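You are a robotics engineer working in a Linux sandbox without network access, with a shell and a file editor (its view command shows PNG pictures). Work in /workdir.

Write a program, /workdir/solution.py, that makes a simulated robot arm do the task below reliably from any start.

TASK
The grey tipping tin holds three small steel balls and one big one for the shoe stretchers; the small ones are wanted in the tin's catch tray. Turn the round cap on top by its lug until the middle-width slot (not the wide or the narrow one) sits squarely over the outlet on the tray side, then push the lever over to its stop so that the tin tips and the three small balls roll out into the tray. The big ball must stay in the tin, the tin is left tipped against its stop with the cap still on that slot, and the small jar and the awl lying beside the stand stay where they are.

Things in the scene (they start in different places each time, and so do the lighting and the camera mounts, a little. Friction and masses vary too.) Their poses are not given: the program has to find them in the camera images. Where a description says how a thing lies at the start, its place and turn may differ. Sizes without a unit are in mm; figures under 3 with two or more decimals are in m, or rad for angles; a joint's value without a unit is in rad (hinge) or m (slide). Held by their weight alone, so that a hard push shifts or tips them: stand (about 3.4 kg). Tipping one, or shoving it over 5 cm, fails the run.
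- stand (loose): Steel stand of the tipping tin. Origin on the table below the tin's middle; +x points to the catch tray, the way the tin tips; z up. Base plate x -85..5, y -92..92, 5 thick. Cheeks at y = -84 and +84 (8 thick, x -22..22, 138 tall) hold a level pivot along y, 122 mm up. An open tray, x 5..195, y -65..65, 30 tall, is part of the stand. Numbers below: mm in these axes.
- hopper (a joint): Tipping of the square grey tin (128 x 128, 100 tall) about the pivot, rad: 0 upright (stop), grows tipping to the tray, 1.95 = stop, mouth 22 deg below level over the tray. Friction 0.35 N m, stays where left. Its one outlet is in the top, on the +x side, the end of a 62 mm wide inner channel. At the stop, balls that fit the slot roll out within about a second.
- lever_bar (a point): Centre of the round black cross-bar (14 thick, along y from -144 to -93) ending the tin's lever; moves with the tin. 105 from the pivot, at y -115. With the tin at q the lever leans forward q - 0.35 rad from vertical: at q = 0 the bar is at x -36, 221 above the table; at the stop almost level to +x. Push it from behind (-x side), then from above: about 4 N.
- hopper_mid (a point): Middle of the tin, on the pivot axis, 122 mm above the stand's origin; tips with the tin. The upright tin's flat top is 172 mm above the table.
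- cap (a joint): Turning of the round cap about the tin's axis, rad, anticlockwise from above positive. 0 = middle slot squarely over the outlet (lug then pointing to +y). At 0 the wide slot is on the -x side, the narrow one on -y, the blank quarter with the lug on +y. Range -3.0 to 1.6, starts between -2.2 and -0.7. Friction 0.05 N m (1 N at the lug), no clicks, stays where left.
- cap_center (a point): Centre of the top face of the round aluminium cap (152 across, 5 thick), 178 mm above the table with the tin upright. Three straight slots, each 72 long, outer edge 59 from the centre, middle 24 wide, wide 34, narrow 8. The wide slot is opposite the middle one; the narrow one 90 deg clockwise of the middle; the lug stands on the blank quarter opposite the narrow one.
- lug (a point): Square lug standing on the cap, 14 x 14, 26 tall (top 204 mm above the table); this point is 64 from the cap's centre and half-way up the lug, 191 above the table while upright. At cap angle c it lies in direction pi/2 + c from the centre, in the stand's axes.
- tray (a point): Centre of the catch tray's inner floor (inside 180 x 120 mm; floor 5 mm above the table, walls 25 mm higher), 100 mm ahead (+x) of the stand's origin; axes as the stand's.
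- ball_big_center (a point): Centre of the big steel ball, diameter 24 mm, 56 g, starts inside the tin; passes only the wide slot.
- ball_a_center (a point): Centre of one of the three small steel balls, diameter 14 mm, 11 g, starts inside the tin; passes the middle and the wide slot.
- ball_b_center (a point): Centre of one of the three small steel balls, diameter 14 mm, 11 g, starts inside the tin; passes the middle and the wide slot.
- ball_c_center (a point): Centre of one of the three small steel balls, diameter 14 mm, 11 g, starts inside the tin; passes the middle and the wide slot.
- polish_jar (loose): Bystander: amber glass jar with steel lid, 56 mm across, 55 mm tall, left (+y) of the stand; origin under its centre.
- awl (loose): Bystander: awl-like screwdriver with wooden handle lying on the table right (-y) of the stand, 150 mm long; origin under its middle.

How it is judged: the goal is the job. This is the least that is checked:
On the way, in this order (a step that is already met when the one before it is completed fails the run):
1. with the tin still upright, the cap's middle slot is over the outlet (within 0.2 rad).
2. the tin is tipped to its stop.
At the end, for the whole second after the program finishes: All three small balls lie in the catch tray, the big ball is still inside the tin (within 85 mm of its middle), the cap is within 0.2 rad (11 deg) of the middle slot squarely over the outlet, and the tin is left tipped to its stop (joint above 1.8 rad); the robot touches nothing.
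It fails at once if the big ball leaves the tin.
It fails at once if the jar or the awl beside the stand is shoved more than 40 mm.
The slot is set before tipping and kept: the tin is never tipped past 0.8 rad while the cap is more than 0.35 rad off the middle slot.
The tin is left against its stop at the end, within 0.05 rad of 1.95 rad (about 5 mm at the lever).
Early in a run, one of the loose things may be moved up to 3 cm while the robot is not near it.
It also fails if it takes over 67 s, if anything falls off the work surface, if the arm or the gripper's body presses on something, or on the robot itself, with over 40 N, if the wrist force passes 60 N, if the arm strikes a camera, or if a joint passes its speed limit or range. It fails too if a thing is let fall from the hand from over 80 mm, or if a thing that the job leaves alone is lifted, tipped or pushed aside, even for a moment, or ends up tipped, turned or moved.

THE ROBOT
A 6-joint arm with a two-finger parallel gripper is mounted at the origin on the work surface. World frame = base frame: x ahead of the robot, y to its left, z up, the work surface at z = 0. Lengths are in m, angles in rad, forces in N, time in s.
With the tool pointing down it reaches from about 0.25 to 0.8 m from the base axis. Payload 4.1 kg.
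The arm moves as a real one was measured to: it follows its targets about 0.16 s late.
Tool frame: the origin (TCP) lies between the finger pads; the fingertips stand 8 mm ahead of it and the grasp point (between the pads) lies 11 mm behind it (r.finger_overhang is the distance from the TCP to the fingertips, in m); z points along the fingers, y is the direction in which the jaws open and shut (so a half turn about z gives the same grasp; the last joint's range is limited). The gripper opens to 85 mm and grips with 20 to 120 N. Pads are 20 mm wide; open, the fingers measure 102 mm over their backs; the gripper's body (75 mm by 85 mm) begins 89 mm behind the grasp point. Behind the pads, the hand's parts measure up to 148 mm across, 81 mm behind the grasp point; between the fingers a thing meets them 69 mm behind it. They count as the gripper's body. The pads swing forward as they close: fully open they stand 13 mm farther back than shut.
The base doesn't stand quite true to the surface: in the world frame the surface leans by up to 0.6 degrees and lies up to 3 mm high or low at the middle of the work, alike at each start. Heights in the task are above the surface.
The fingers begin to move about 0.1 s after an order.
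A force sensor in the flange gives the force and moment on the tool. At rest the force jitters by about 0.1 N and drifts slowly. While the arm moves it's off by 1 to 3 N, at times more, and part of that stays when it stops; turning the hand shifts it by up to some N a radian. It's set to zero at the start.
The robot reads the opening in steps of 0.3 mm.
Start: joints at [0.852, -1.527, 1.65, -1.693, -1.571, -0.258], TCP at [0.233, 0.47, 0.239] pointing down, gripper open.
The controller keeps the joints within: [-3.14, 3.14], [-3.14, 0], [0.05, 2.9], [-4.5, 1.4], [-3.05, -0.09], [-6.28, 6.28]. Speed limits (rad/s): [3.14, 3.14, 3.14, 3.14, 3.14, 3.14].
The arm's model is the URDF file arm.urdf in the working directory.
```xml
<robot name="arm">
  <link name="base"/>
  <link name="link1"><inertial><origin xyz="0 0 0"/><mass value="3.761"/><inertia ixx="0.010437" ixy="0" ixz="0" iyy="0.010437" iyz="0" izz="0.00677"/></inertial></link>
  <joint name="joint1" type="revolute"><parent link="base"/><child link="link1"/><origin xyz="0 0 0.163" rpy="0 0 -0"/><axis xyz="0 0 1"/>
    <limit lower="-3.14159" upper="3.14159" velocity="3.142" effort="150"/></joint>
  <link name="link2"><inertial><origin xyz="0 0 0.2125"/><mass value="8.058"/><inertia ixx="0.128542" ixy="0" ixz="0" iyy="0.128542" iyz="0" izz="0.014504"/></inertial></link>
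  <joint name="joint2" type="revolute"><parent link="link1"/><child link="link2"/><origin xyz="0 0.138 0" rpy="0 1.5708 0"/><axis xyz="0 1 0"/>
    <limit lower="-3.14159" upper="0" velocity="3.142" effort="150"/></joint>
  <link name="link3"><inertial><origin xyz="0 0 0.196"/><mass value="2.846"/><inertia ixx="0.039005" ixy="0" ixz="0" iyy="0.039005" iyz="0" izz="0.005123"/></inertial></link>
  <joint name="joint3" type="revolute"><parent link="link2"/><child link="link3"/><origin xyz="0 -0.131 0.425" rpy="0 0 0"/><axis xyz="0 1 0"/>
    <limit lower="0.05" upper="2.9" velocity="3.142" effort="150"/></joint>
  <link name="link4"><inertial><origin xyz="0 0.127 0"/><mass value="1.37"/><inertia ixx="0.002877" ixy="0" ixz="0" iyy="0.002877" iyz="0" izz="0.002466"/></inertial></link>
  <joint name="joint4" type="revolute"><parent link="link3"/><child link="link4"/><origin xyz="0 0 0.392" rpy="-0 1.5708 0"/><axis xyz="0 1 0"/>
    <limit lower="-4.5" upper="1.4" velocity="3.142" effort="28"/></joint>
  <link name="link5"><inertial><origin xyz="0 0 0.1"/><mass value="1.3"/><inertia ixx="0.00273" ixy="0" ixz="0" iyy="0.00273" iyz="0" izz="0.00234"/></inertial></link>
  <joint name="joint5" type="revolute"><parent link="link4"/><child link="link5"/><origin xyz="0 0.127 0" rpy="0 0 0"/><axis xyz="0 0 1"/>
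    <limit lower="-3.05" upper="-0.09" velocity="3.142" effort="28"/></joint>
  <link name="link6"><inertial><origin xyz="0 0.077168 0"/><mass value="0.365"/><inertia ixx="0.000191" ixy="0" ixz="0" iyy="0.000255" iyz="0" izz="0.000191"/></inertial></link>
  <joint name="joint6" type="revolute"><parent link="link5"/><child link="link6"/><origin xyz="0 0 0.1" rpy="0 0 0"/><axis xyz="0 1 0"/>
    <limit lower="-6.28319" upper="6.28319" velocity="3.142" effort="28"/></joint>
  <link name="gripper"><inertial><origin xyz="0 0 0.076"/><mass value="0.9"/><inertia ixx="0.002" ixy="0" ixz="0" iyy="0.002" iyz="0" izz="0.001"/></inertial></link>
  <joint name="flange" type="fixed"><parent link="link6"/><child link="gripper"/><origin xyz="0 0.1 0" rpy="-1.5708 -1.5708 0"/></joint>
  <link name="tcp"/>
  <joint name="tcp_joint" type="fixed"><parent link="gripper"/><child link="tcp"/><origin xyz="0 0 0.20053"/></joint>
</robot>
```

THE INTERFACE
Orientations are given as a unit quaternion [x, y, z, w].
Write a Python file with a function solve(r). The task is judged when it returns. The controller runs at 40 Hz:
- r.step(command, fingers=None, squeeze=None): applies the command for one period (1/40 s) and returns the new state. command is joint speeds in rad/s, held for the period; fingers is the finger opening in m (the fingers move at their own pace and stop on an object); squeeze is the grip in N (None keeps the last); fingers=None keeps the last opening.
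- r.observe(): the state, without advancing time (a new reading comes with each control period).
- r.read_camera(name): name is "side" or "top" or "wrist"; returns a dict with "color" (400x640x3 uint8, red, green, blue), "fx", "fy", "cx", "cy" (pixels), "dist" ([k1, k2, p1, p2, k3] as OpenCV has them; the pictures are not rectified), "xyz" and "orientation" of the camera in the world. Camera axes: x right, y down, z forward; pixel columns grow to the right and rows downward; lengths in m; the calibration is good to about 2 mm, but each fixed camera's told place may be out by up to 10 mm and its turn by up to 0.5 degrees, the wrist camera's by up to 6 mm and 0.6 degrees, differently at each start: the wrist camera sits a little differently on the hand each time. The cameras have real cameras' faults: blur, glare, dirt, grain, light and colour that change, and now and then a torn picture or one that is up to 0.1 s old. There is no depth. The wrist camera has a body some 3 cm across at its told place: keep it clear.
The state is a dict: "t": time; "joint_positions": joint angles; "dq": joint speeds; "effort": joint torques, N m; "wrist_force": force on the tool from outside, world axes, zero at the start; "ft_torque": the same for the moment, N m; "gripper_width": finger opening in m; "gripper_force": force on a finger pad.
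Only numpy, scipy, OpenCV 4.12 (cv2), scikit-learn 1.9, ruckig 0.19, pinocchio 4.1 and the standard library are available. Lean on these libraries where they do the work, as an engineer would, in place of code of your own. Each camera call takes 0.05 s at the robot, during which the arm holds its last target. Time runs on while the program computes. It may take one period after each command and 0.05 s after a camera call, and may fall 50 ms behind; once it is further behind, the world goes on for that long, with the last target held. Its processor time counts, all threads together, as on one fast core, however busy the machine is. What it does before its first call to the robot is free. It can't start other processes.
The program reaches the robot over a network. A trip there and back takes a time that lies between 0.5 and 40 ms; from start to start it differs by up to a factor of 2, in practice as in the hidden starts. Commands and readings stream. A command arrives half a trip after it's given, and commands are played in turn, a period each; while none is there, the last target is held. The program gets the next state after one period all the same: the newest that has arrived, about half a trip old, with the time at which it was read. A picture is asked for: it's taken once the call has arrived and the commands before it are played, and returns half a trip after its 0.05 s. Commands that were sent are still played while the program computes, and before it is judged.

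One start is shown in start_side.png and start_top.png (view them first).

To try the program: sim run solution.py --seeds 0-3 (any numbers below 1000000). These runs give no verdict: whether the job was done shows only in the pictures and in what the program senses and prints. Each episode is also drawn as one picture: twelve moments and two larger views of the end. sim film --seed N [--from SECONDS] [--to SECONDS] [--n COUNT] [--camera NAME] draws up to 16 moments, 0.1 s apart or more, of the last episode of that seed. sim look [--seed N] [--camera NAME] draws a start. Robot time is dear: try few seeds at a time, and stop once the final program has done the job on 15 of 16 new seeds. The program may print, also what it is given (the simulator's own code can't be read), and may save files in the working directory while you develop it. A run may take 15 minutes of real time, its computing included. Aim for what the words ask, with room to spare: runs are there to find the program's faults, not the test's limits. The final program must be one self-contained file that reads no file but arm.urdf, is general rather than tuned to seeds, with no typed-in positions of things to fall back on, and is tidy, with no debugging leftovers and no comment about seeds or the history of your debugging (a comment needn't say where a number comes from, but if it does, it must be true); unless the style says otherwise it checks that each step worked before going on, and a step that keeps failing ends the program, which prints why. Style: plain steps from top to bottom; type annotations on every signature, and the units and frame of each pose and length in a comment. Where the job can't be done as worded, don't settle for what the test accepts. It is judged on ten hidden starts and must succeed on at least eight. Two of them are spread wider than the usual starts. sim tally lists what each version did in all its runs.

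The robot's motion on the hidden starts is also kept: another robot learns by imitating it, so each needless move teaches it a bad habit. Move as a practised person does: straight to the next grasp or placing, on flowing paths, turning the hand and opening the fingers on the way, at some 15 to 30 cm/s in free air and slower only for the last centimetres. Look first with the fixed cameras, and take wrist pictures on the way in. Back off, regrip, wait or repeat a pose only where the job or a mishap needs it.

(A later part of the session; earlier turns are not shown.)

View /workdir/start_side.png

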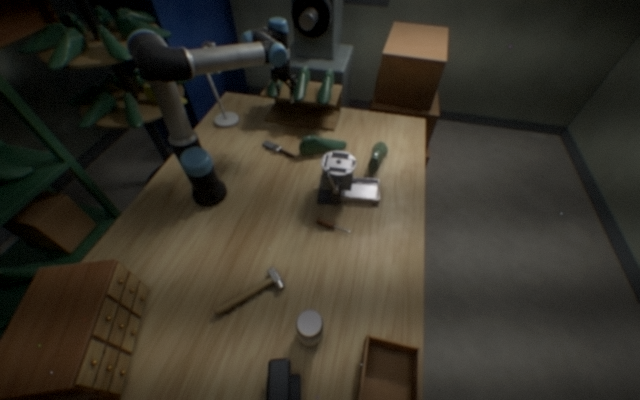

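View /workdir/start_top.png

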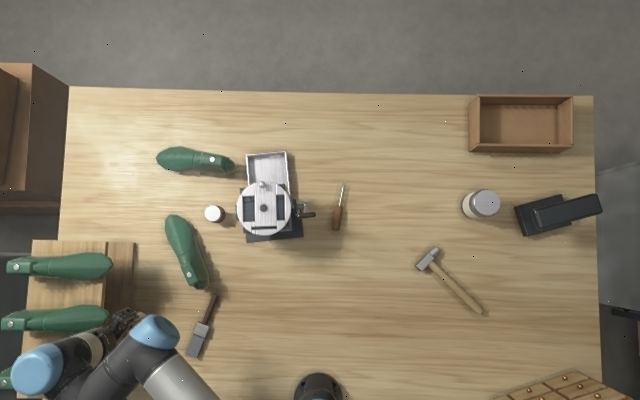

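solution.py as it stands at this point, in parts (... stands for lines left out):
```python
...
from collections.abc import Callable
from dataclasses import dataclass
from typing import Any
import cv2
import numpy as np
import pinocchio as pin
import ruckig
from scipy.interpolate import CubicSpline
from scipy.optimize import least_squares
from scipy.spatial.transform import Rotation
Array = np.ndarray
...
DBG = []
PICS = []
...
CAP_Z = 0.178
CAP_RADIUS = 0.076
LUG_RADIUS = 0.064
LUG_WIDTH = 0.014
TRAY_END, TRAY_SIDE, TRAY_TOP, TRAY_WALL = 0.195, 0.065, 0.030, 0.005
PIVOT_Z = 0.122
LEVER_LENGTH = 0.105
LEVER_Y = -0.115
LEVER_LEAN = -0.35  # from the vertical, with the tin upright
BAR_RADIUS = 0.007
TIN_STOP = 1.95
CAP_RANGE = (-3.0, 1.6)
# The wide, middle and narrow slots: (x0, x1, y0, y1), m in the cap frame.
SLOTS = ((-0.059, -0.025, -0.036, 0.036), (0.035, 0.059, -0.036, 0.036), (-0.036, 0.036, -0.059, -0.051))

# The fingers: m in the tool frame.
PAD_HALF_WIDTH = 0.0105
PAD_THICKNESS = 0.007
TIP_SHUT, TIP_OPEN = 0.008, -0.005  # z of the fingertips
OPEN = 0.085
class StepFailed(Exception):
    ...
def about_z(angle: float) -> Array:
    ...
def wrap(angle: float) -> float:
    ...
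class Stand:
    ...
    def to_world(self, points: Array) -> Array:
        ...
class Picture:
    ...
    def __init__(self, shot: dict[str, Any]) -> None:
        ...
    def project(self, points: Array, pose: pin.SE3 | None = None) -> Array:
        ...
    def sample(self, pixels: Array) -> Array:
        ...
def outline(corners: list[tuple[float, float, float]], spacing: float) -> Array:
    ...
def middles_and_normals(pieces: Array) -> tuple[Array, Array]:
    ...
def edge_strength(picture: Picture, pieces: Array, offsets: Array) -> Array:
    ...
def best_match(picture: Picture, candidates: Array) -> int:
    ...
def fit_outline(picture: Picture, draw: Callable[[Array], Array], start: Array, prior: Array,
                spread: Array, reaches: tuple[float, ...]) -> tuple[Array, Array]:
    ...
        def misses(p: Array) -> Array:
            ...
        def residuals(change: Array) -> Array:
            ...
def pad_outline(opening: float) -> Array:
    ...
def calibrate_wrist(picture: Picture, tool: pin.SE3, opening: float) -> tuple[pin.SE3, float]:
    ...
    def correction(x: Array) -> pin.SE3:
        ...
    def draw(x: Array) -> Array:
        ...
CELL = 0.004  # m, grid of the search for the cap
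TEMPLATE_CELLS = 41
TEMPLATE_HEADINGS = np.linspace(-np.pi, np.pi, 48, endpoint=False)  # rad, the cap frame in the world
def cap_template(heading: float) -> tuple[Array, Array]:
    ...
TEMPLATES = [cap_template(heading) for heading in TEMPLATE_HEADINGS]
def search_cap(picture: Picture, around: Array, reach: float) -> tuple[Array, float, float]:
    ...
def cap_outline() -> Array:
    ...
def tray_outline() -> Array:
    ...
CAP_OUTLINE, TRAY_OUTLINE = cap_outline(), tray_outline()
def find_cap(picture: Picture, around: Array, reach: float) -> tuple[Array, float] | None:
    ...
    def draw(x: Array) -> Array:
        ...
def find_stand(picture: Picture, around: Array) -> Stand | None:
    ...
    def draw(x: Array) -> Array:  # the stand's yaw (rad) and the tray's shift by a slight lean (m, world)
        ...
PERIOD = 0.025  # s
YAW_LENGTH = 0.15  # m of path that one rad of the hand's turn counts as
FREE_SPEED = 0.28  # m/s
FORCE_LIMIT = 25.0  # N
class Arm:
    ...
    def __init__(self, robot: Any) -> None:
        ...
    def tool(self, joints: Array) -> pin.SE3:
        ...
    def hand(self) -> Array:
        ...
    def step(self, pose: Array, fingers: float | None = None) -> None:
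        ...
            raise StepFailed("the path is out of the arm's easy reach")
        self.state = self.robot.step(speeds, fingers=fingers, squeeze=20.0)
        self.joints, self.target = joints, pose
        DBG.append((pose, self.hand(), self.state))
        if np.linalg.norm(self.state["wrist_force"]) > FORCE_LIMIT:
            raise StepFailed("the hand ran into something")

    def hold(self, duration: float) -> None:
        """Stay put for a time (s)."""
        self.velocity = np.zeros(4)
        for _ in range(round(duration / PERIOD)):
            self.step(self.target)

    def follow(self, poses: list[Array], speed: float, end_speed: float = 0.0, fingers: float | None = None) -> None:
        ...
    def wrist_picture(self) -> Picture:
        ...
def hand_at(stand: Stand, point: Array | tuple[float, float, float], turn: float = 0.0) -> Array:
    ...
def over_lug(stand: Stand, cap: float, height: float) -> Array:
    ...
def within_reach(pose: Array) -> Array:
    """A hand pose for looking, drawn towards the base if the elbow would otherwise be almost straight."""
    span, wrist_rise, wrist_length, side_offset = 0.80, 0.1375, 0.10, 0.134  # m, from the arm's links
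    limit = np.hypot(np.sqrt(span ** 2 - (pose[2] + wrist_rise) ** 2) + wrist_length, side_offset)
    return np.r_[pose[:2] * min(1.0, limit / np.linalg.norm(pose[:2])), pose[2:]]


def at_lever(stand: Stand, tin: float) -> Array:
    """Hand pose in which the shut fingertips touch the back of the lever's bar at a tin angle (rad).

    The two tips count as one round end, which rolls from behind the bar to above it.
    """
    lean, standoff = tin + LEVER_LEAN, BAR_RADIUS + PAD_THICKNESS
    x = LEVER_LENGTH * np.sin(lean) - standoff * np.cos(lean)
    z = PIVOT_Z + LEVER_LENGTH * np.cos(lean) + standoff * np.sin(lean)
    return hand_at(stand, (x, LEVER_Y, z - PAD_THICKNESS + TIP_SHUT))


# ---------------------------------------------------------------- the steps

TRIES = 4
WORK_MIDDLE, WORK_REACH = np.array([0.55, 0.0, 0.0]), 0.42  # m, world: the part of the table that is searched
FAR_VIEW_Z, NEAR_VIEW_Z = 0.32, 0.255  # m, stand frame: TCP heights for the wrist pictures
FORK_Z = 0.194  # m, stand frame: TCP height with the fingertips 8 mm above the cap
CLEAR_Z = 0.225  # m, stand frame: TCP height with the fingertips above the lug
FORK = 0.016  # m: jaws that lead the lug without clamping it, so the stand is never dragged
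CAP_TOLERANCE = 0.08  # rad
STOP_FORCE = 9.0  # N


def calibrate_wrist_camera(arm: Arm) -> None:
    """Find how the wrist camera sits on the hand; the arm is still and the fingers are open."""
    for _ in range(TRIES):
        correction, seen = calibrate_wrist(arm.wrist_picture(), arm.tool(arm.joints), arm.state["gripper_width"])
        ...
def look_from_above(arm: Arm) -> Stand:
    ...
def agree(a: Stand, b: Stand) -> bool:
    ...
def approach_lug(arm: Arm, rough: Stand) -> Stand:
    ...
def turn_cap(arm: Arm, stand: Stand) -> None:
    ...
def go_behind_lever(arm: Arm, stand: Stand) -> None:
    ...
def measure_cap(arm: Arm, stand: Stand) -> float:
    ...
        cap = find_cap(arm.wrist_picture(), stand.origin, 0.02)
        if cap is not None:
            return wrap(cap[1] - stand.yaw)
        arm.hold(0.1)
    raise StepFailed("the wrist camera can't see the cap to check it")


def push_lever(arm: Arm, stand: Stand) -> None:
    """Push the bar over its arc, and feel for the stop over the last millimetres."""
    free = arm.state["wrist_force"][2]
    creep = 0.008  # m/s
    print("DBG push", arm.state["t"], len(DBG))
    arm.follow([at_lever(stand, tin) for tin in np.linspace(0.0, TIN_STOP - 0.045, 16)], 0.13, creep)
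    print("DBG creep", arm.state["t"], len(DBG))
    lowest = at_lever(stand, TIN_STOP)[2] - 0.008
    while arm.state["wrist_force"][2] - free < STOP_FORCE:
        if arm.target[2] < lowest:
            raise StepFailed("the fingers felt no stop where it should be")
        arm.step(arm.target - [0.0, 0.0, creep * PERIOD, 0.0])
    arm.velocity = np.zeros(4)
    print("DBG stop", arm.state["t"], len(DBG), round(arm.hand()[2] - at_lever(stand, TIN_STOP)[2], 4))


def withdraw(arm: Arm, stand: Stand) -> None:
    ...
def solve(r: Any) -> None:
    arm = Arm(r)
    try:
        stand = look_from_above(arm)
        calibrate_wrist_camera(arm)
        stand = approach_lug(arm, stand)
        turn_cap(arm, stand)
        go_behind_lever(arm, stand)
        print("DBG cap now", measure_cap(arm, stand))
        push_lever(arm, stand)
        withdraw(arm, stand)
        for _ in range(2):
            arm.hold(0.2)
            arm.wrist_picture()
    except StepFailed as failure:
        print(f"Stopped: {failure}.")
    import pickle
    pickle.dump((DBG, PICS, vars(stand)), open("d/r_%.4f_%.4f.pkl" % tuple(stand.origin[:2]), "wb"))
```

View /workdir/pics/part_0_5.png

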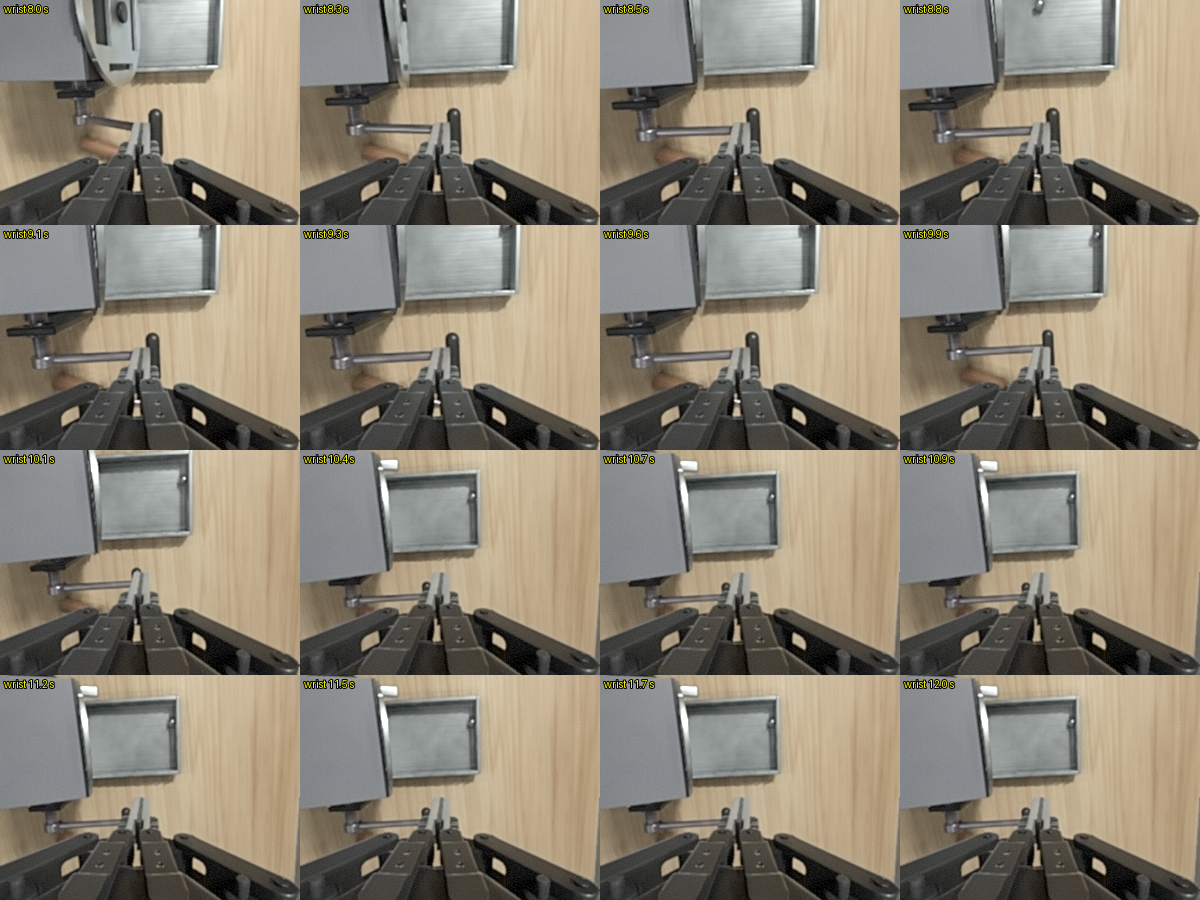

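```bash
cd /workdir; cat > t4.py <<'E'
import pickle,glob,cv2,numpy as np,os,sys
import solution as S,pinocchio as pin
fs=sorted(glob.glob('d/r_*'),key=os.path.getmtime)[-int(sys.argv[1]):]
ims=[]
for f in fs:
    D,P,st=pickle.load(open(f,'rb'));st=S.Stand(**st)
    row=[]
    for k,q in ((-3,0),(-1,1.95)):
        p=S.Picture(P[k][0]);p.pose=pin.SE3(P[k][1]);im=P[k][0]['color'][...,::-1].copy();im=cv2.resize(im,None,fx=2,fy=2)
        a=q-.35;x,z=.105*np.sin(a),.122+.105*np.cos(a)
        pts=np.concatenate([S.TRAY_OUTLINE,S.outline([(x,-.093,z),(x,-.144,z)],.004),S.outline([(x,-.115,z),(0,-.115,.122),(0,-.088,.122)],.004)]).mean(1)
        for u in p.project(st.to_world(pts)): cv2.circle(im,tuple(map(int,(u+.5)*2)),1,(0,0,255),-1)
        row.append(im[:640,450:1050] if q==0 else im[:640,150:850])
    ims.append(np.hstack(row))
cv2.imwrite('m.png',np.vstack(ims))
E
python3 t4.py 2
```

View /workdir/m.png

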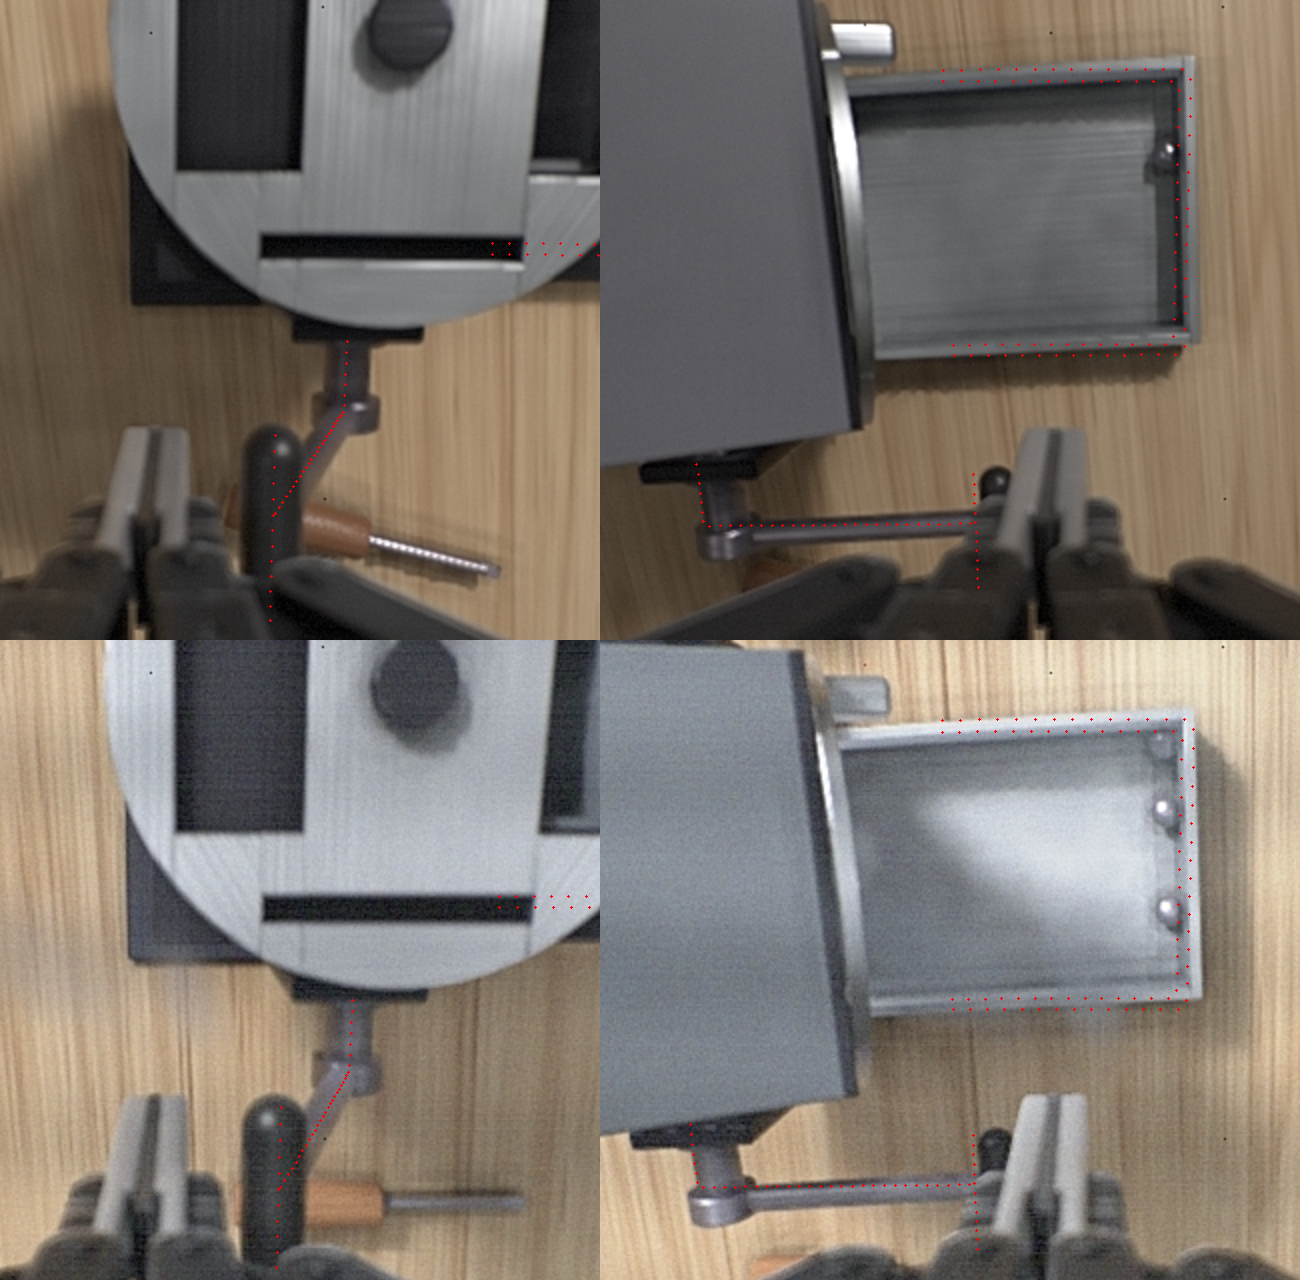

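```bash
cd /workdir; python3 - <<'E'
s=open('solution.py').read()
s=s.replace('''        for _ in range(2):
            arm.hold(0.2)
            arm.wrist_picture()''','''        arm.follow([hand_at(stand,(0.23,-0.05,0.16))],0.2)
        arm.hold(0.3);arm.wrist_picture()
        R=about_z(stand.yaw)
        arm.follow([np.r_[stand.to_world(np.array([0.20,0,0.09])),stand.yaw]],0.2,fingers=OPEN)
        arm.hold(0.3);arm.wrist_picture()''')
open('diag.py','w').write(s)
E
sim run diag.py --seeds 5 | tail -4; python3 - <<'E'
import pickle,glob,cv2,numpy as np,os
import solution as S
np.set_printoptions(precision=1,suppress=True,linewidth=150)
D,P,st=pickle.load(open(max(glob.glob('d/r_*'),key=os.path.getmtime),'rb'))
cv2.imwrite('m.png',cv2.resize(np.vstack([p[0]['color'][...,::-1] for p in P[-2:]]),None,fx=2,fy=2,interpolation=cv2.INTER_CUBIC))
R=S.about_z(st['yaw'])
for i in range(256,270):
    p,h,s=D[i];print(i,(h[:3]-st['origin'])@R*1e3,s['wrist_force']@R,s['gripper_force'])
E
```

View /workdir/m.png

```text
    DBG creep 8.4167 326
    DBG stop 9.3667 364 -0.0016
seed 5 drawn, picture: /workdir/pics/film_12_5.png
1 run
256 [ -62.7 -114.8  208.3] [-1.  -0.8 -0.1] 0.0
257 [ -61.7 -114.8  209. ] [-1.3 -1.3 -0.2] 0.0
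258 [ -60.4 -114.9  209.9] [-1.6 -1.5 -0.1] 0.0
259 [ -58.8 -114.9  211. ] [-1.7 -1.2 -0.2] 0.0
260 [ -56.9 -114.9  212.1] [-1.2 -1.2 -1. ] 0.0
261 [ -54.8 -114.9  213.4] [-1.3 -0.9 -0.1] 0.0
262 [ -52.5 -114.9  214.8] [-0.8 -1.1 -1.2] 0.0
263 [ -50.  -115.   216.1] [-8.2 -0.9 -5.6] 2.104446440935135
264 [ -47.7 -114.9  217.2] [-5.2 -0.5 -4.2] 1.611722968518734
265 [ -45.1 -115.   218.4] [-4.1 -0.7 -4. ] 1.6602025553584099
266 [ -42.3 -114.9  219.5] [-4.2  0.1 -4.1] 1.6511133313179016
267 [ -39.5 -114.9  220.7] [-4.2 -0.3 -3.9] 1.6640466079115868
268 [ -36.5 -114.9  221.8] [-4.3 -0.3 -4.1] 1.6821253672242165
269 [ -33.6 -115.   222.7] [-3.9 -1.  -4. ] 1.6987257823348045
```

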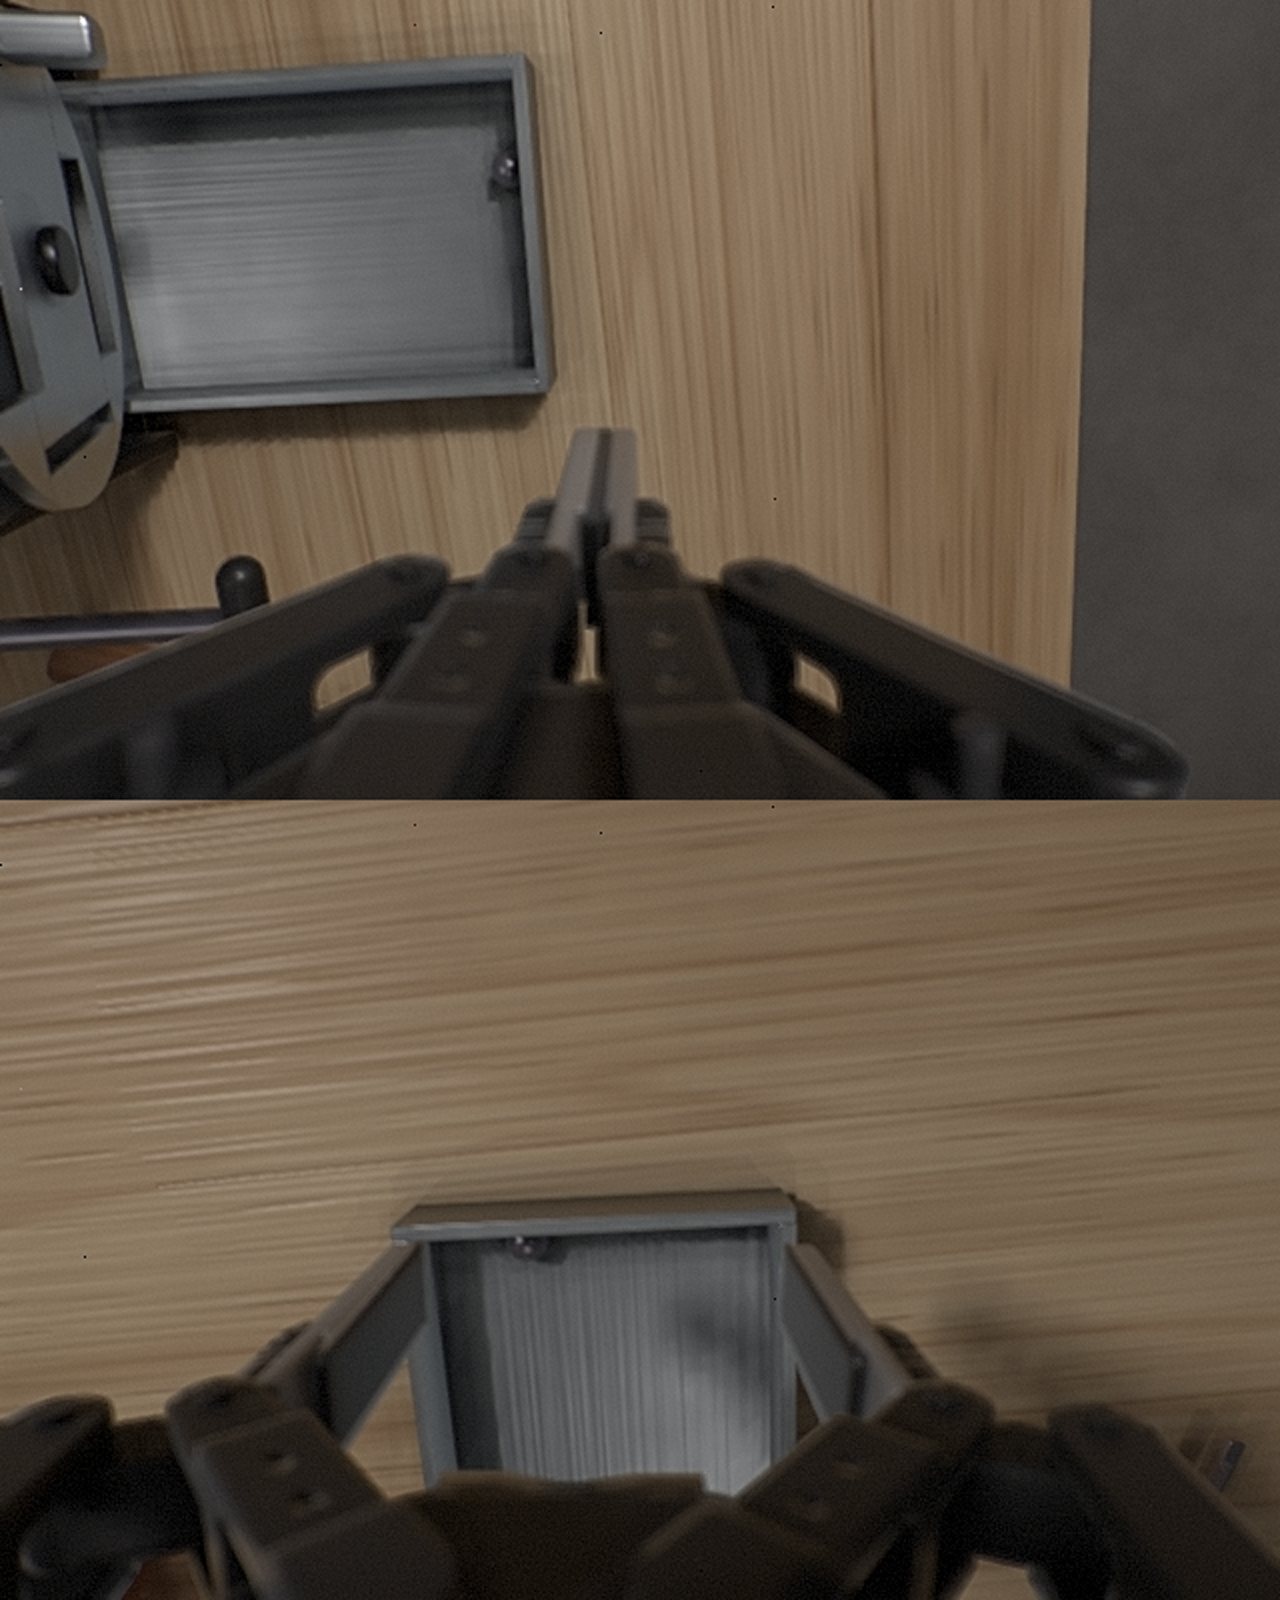

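```bash
cd /workdir; python3 - <<'E'
s=open('solution.py').read()
a=s.index("def at_lever(");b=s.index("# ---------------------------------------------------------------- the steps")
s=s[:a]+'''def pushing_bar(stand: Stand, tin: float) -> Array:
    """Hand pose with the leading corner of the shut fingertips on the back of the lever's bar at a tin angle (rad).

    The corner keeps to one spot on the bar all the way; sliding round the bar would drag the stand.
    """
    lean = tin + LEVER_LEAN
    x = LEVER_LENGTH * np.sin(lean) - BAR_RADIUS * np.cos(lean)
    z = PIVOT_Z + LEVER_LENGTH * np.cos(lean) + BAR_RADIUS * np.sin(lean)
    return hand_at(stand, (x - PAD_THICKNESS, LEVER_Y, z + TIP_SHUT))


def holding_bar(stand: Stand, tin: float) -> Array:
    """Hand pose with the outer half of the lever's bar between the pads at a tin angle (rad)."""
    lean = tin + LEVER_LEAN
    return hand_at(stand, (LEVER_LENGTH * np.sin(lean), BAR_GRIP_Y, PIVOT_Z + LEVER_LENGTH * np.cos(lean) - 0.008))


'''+s[b:]
s=s.replace("at_lever(","pushing_bar(").replace("BAR_RADIUS = 0.007\n","BAR_RADIUS = 0.007\nBAR_GRIP_Y = -0.134  # on the bar, with the pads clear of the lever's rod\n")
s=s.replace("STOP_FORCE = 9.0  # N","STOP_FORCE = 4.5  # N, rise over the force that moves the lever\nCREEP = 0.008  # m/s")
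a=s.index("def push_lever(");b=s.index("    except StepFailed")
s=s[:a]+'''def feel_for_stop(arm: Arm, expected: Array) -> None:
    """Press the lever slowly down until the force tells of its stop, which is due at the hand pose `expected`."""
    moving = arm.state["wrist_force"][2]
    while arm.state["wrist_force"][2] - moving < STOP_FORCE:
        if arm.target[2] < expected[2] - 0.010:
            raise StepFailed("the fingers felt no stop where it should be")
        arm.step(arm.target - [0.0, 0.0, CREEP * PERIOD, 0.0])
    arm.velocity = np.zeros(4)
    print("DBG stop", arm.state["t"], len(DBG), round(arm.hand()[2] - expected[2], 4), round(moving, 1))


def push_lever(arm: Arm, stand: Stand) -> None:
    """Push the bar over its arc to the stop and lift off it."""
    arm.follow([pushing_bar(stand, tin) for tin in np.linspace(0.0, TIN_STOP - 0.035, 16)], 0.13, CREEP)
    feel_for_stop(arm, pushing_bar(stand, TIN_STOP))
    arm.follow([arm.target + [0.0, 0.0, 0.012, 0.0], tray_view(stand)], 0.18)


def rock_tin(arm: Arm, stand: Stand) -> None:
    """Free balls caught behind the big one: take the bar, tip the tin half-way back and over to its stop again."""
    at_stop = holding_bar(stand, TIN_STOP)
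    arm.follow([at_stop + [0.0, 0.0, z, 0.0] for z in (0.040, 0.020, 0.0)], 0.15, fingers=0.034)
    arm.hold(0.4, fingers=0.0)
    if abs(arm.state["gripper_width"] - 2 * BAR_RADIUS) > 0.004:
        raise StepFailed("the fingers missed the lever's bar")
    arm.follow([holding_bar(stand, tin) for tin in np.linspace(TIN_STOP, 1.0, 9)[1:]], 0.15)
    arm.follow([holding_bar(stand, tin) for tin in np.linspace(1.0, TIN_STOP - 0.05, 9)[1:]], 0.15, CREEP)
    feel_for_stop(arm, at_stop)
    arm.step(arm.hand(), fingers=0.030)
    arm.hold(0.2)
    arm.follow([at_stop + [0.0, 0.0, 0.020, 0.0], at_stop + [0.0, 0.0, 0.040, 0.0], tray_view(stand)], 0.18)


def tray_view(stand: Stand) -> Array:
    """Hand pose from which the wrist camera sees the whole floor of the tray, also under the tipped tin."""
    return within_reach(hand_at(stand, (0.155, -0.062, 0.165)))


def solve(r: Any) -> None:
    arm = Arm(r)
    try:
        stand = look_from_above(arm)
        calibrate_wrist_camera(arm)
        stand = approach_lug(arm, stand)
        turn_cap(arm, stand)
        go_behind_lever(arm, stand)
        print("DBG cap now", measure_cap(arm, stand))
        push_lever(arm, stand)
        arm.hold(0.2)
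        arm.wrist_picture()
        #ROCK
'''+s[b:]
s=s.replace('''    def hold(self, duration: float) -> None:
        """Stay put for a time (s)."""''','''    def hold(self, duration: float, fingers: float | None = None) -> None:
        """Stay put for a time (s) while the fingers go to their opening (m)."""''').replace("self.step(self.target)","self.step(self.target, fingers)")
open('solution.py','w').write(s)
open('diag.py','w').write(s.replace("#ROCK","rock_tin(arm,stand);arm.hold(.2);arm.wrist_picture()"))
E
sim run diag.py --seeds 5 ; cat > t5.py <<'E'
import pickle,glob,cv2,numpy as np,os,sys
import solution as S
np.set_printoptions(precision=1,suppress=True,linewidth=150)
D,P,st=pickle.load(open(max(glob.glob('d/r_*'),key=os.path.getmtime),'rb'))
R=S.about_z(st['yaw'])
for i in range(int(sys.argv[1]),len(D),5):
    p,h,s=D[i];print(i,round(s['t'],2),(h[:3]-st['origin'])@R*1e3,s['wrist_force']@R,round(s['gripper_width']*1e3,1),round(s['gripper_force'],1))
ims=[]
st=S.Stand(**st);import pinocchio as pin
for k in (-2,-1):
        p=S.Picture(P[k][0]);p.pose=pin.SE3(P[k][1]);im=P[k][0]['color'][...,::-1].copy();im=cv2.resize(im,None,fx=2,fy=2)
        a=1.6;x,z=.105*np.sin(a),.122+.105*np.cos(a)
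        pts=np.concatenate([S.TRAY_OUTLINE,S.outline([(x,-.093,z),(x,-.144,z)],.004),S.outline([(x,-.115,z),(0,-.115,.122),(0,-.088,.122)],.004)]).mean(1)
        for u in p.project(st.to_world(pts)): cv2.circle(im,tuple(map(int,(u+.5)*2)),1,(0,0,255),-1)
        ims.append(im[:700])
cv2.imwrite('m.png',np.vstack(ims))
E
python3 t5.py 245
```

View /workdir/m.png

```text
seed 5: ran (14.9 s)
  peaks (forces smoothed over 0.04 s; joint_speed as a share of its limit): {'wrist_N': 54.39, 'joint_speed': 0.47}
  printed:
    DBG top [0.542 0.184 0.   ] -1.7 0.92
    DBG cal [-0.001   0.0049 -0.0025] 0.89
    DBG cap [ 5.406e-01  1.825e-01 -7.000e-04 -1.709e+00] 0.83 0.9
    DBG tray [-0.0993  0.0003 -0.0001] 0.99
    DBG cap [ 0.5407  0.1825 -0.002  -1.7134] 0.77 0.73
    DBG tray [-0.0993  0.0006 -0.0002] 0.97
    DBG cap [ 0.5406  0.1819 -0.001  -0.1226] 0.7 0.51
    DBG cap now -0.023274937708880117
    DBG stop 9.0417 351 -0.0001 2.0
    Stopped: the hand ran into something.
seed 5 drawn, picture: /workdir/pics/film_13_5.png
1 run
245 6.37 [ -64.6 -105.6  219.2] [-0.2 -1.3 -0.4] 0.0 0.0
250 6.54 [ -65.1 -113.9  217.8] [ 0.1 -0.7 -0.1] 0.0 0.0
255 6.67 [ -63.5 -114.8  218.6] [-0.1 -0.8 -0.2] 0.0 0.0
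260 6.79 [ -55.3 -114.9  223.2] [-1.1 -1.2 -0.9] 0.0 0.0
265 6.92 [ -42.5 -115.   228.6] [-5.3 -0.8 -0.6] -0.0 2.3
270 7.04 [ -27.3 -114.9  232.7] [-4.6 -0.5  0.4] -0.0 2.1
275 7.17 [ -11.4 -114.9  234.6] [-5.9 -0.4  1. ] -0.0 2.1
280 7.29 [   4.6 -114.9  234. ] [-4.7 -0.7  0.7] -0.0 1.9
285 7.42 [  20.3 -115.   231. ] [-4.9 -0.6  1.9] -0.0 1.9
290 7.54 [  35.5 -115.   225.7] [-4.5 -0.7  2.4] -0.0 1.8
295 7.67 [  49.6 -114.9  218.1] [-4.3 -0.3  2.4] -0.0 1.8
300 7.79 [  62.4 -114.9  208.5] [-3.5 -0.1  3.7] -0.0 1.8
305 7.92 [  73.6 -114.9  197. ] [-2.  -0.3  3.5] -0.0 1.8
310 8.04 [  82.9 -114.9  184. ] [-1.9  0.7  3.7] -0.0 1.8
315 8.17 [  90.1 -114.9  169.6] [-2.6 -0.5  3.9] -0.0 1.8
320 8.29 [  94.8 -114.9  154.5] [-1.3  0.1  3.1] -0.0 1.8
325 8.42 [  97.  -114.9  143.2] [-1.   0.3  2.1] -0.0 1.4
330 8.54 [  97.7 -114.9  138.6] [-1.9  0.6  2.5] -0.0 1.2
335 8.67 [  97.8 -114.9  136.9] [-1.8  0.   2.6] -0.0 1.2
340 8.79 [  97.9 -114.9  135.7] [-2.2 -0.3  2.8] -0.0 1.2
345 8.92 [  97.9 -114.9  134.7] [-2.  -0.4  2.6] -0.0 1.2
350 9.04 [  98.  -114.9  133.8] [-3.3 -0.1  7. ] -0.0 3.5
355 9.17 [  98.1 -114.9  133.6] [-4.9  0.3 11.7] -0.0 5.7
360 9.29 [  97.7 -115.1  135.7] [-0.5 -1.1 -0.6] -0.0 0.0
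365 9.42 [  99.1 -113.9  146.1] [-1.1 -0.7 -0.3] 0.0 0.0
370 9.54 [ 106.8 -107.1  157.6] [-1.2 -1.7 -0.2] 0.0 0.0
375 9.67 [121.3 -93.8 164. ] [-0.7 -1.8  0.6] 0.0 0.0
380 9.79 [138.8 -77.5 165.5] [ 0.7 -0.8  0.1] 0.0 0.0
385 9.92 [150.2 -66.6 165. ] [ 0.5 -0.1 -0.1] 0.0 0.0
390 10.04 [153.9 -63.  164.9] [-0.3 -0.8  0.1] 0.0 0.0
395 10.22 [154.9 -62.1 164.9] [-0.3 -0.9 -0.4] 0.0 0.0
400 10.35 [154.  -63.4 165.1] [-0.2  0.2 -0.1] 13.5 0.0
405 10.47 [147.7 -72.5 166.5] [ 0.5  0.4 -0.1] 32.3 0.0
410 10.6 [136.1 -89.5 168.8] [-0.7 -0.4  0.1] 34.0 0.0
415 10.72 [ 124.  -107.1  169.2] [ 0.3 -1.   0.5] 34.0 0.0
420 10.85 [ 114.1 -121.3  165.7] [-0.6 -1.2  0.9] 34.0 0.0
425 10.97 [ 107.8 -130.4  156.6] [-0.6 -0.7  1. ] 34.0 0.0
430 11.1 [ 105.7 -133.4  141.2] [-0.3 -0.6  0.3] 34.0 0.0
435 11.22 [ 105.2 -133.8  124.2] [ 0.2 -1.2 -0.8] 34.0 0.0
440 11.35 [ 104.9 -134.   114.3] [-0.  -0.6 -0.9] 34.0 0.0
445 11.47 [ 104.9 -134.   111.5] [-0.9 -0.5  0.3] 24.3 0.0
450 11.6 [ 105.2 -134.   111.3] [-0.1 -0.4  2.6] 12.1 21.5
455 11.72 [ 105.2 -134.   111.2] [-0.2 -0.4  3.1] 12.1 21.6
460 11.85 [ 105.1 -134.   111.4] [ 1.9 -0.5 -2.3] 12.1 21.2
465 11.97 [ 104.7 -134.1  115.3] [ 3.5 -1.4 -7.2] 12.1 20.8
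470 12.1 [ 103.5 -134.2  128.3] [ 4.4 -1.9 -7.4] 12.1 20.5
475 12.22 [  99.6 -134.3  145.2] [ 4.9 -2.7 -6.7] 12.1 20.1
480 12.35 [  92.5 -134.5  162.1] [ 4.4 -3.1 -6.6] 12.1 19.8
485 12.47 [  82.6 -134.5  177.7] [ 4.4 -3.3 -6. ] 12.1 19.5
490 12.6 [  71.8 -134.5  189.9] [ 3.6 -3.7 -4.7] 12.1 19.5
495 12.72 [  65.9 -134.4  195.8] [ 3.  -3.3 -4.2] 12.1 19.7
500 12.85 [  65.2 -134.4  196.5] [-2.  -3.2  1.2] 12.1 20.1
505 12.97 [  70.5 -134.4  191.4] [-6.2 -3.8  2.4] 12.1 20.2
510 13.1 [  80.8 -134.4  180.1] [-6.9 -3.5  3.7] 12.1 20.0
515 13.22 [  90.7 -134.4  165.1] [-6.4 -3.4  4.1] 12.1 19.5
520 13.35 [  98.1 -134.2  148.2] [-7.3 -2.   5.1] 11.8 19.5
525 13.47 [ 102.4 -134.1  131.2] [-7.6 -0.7  6.3] 11.8 19.5
530 13.6 [ 104.  -134.   120.8] [-20.7  -2.3  37.5] 11.8 22.3
```

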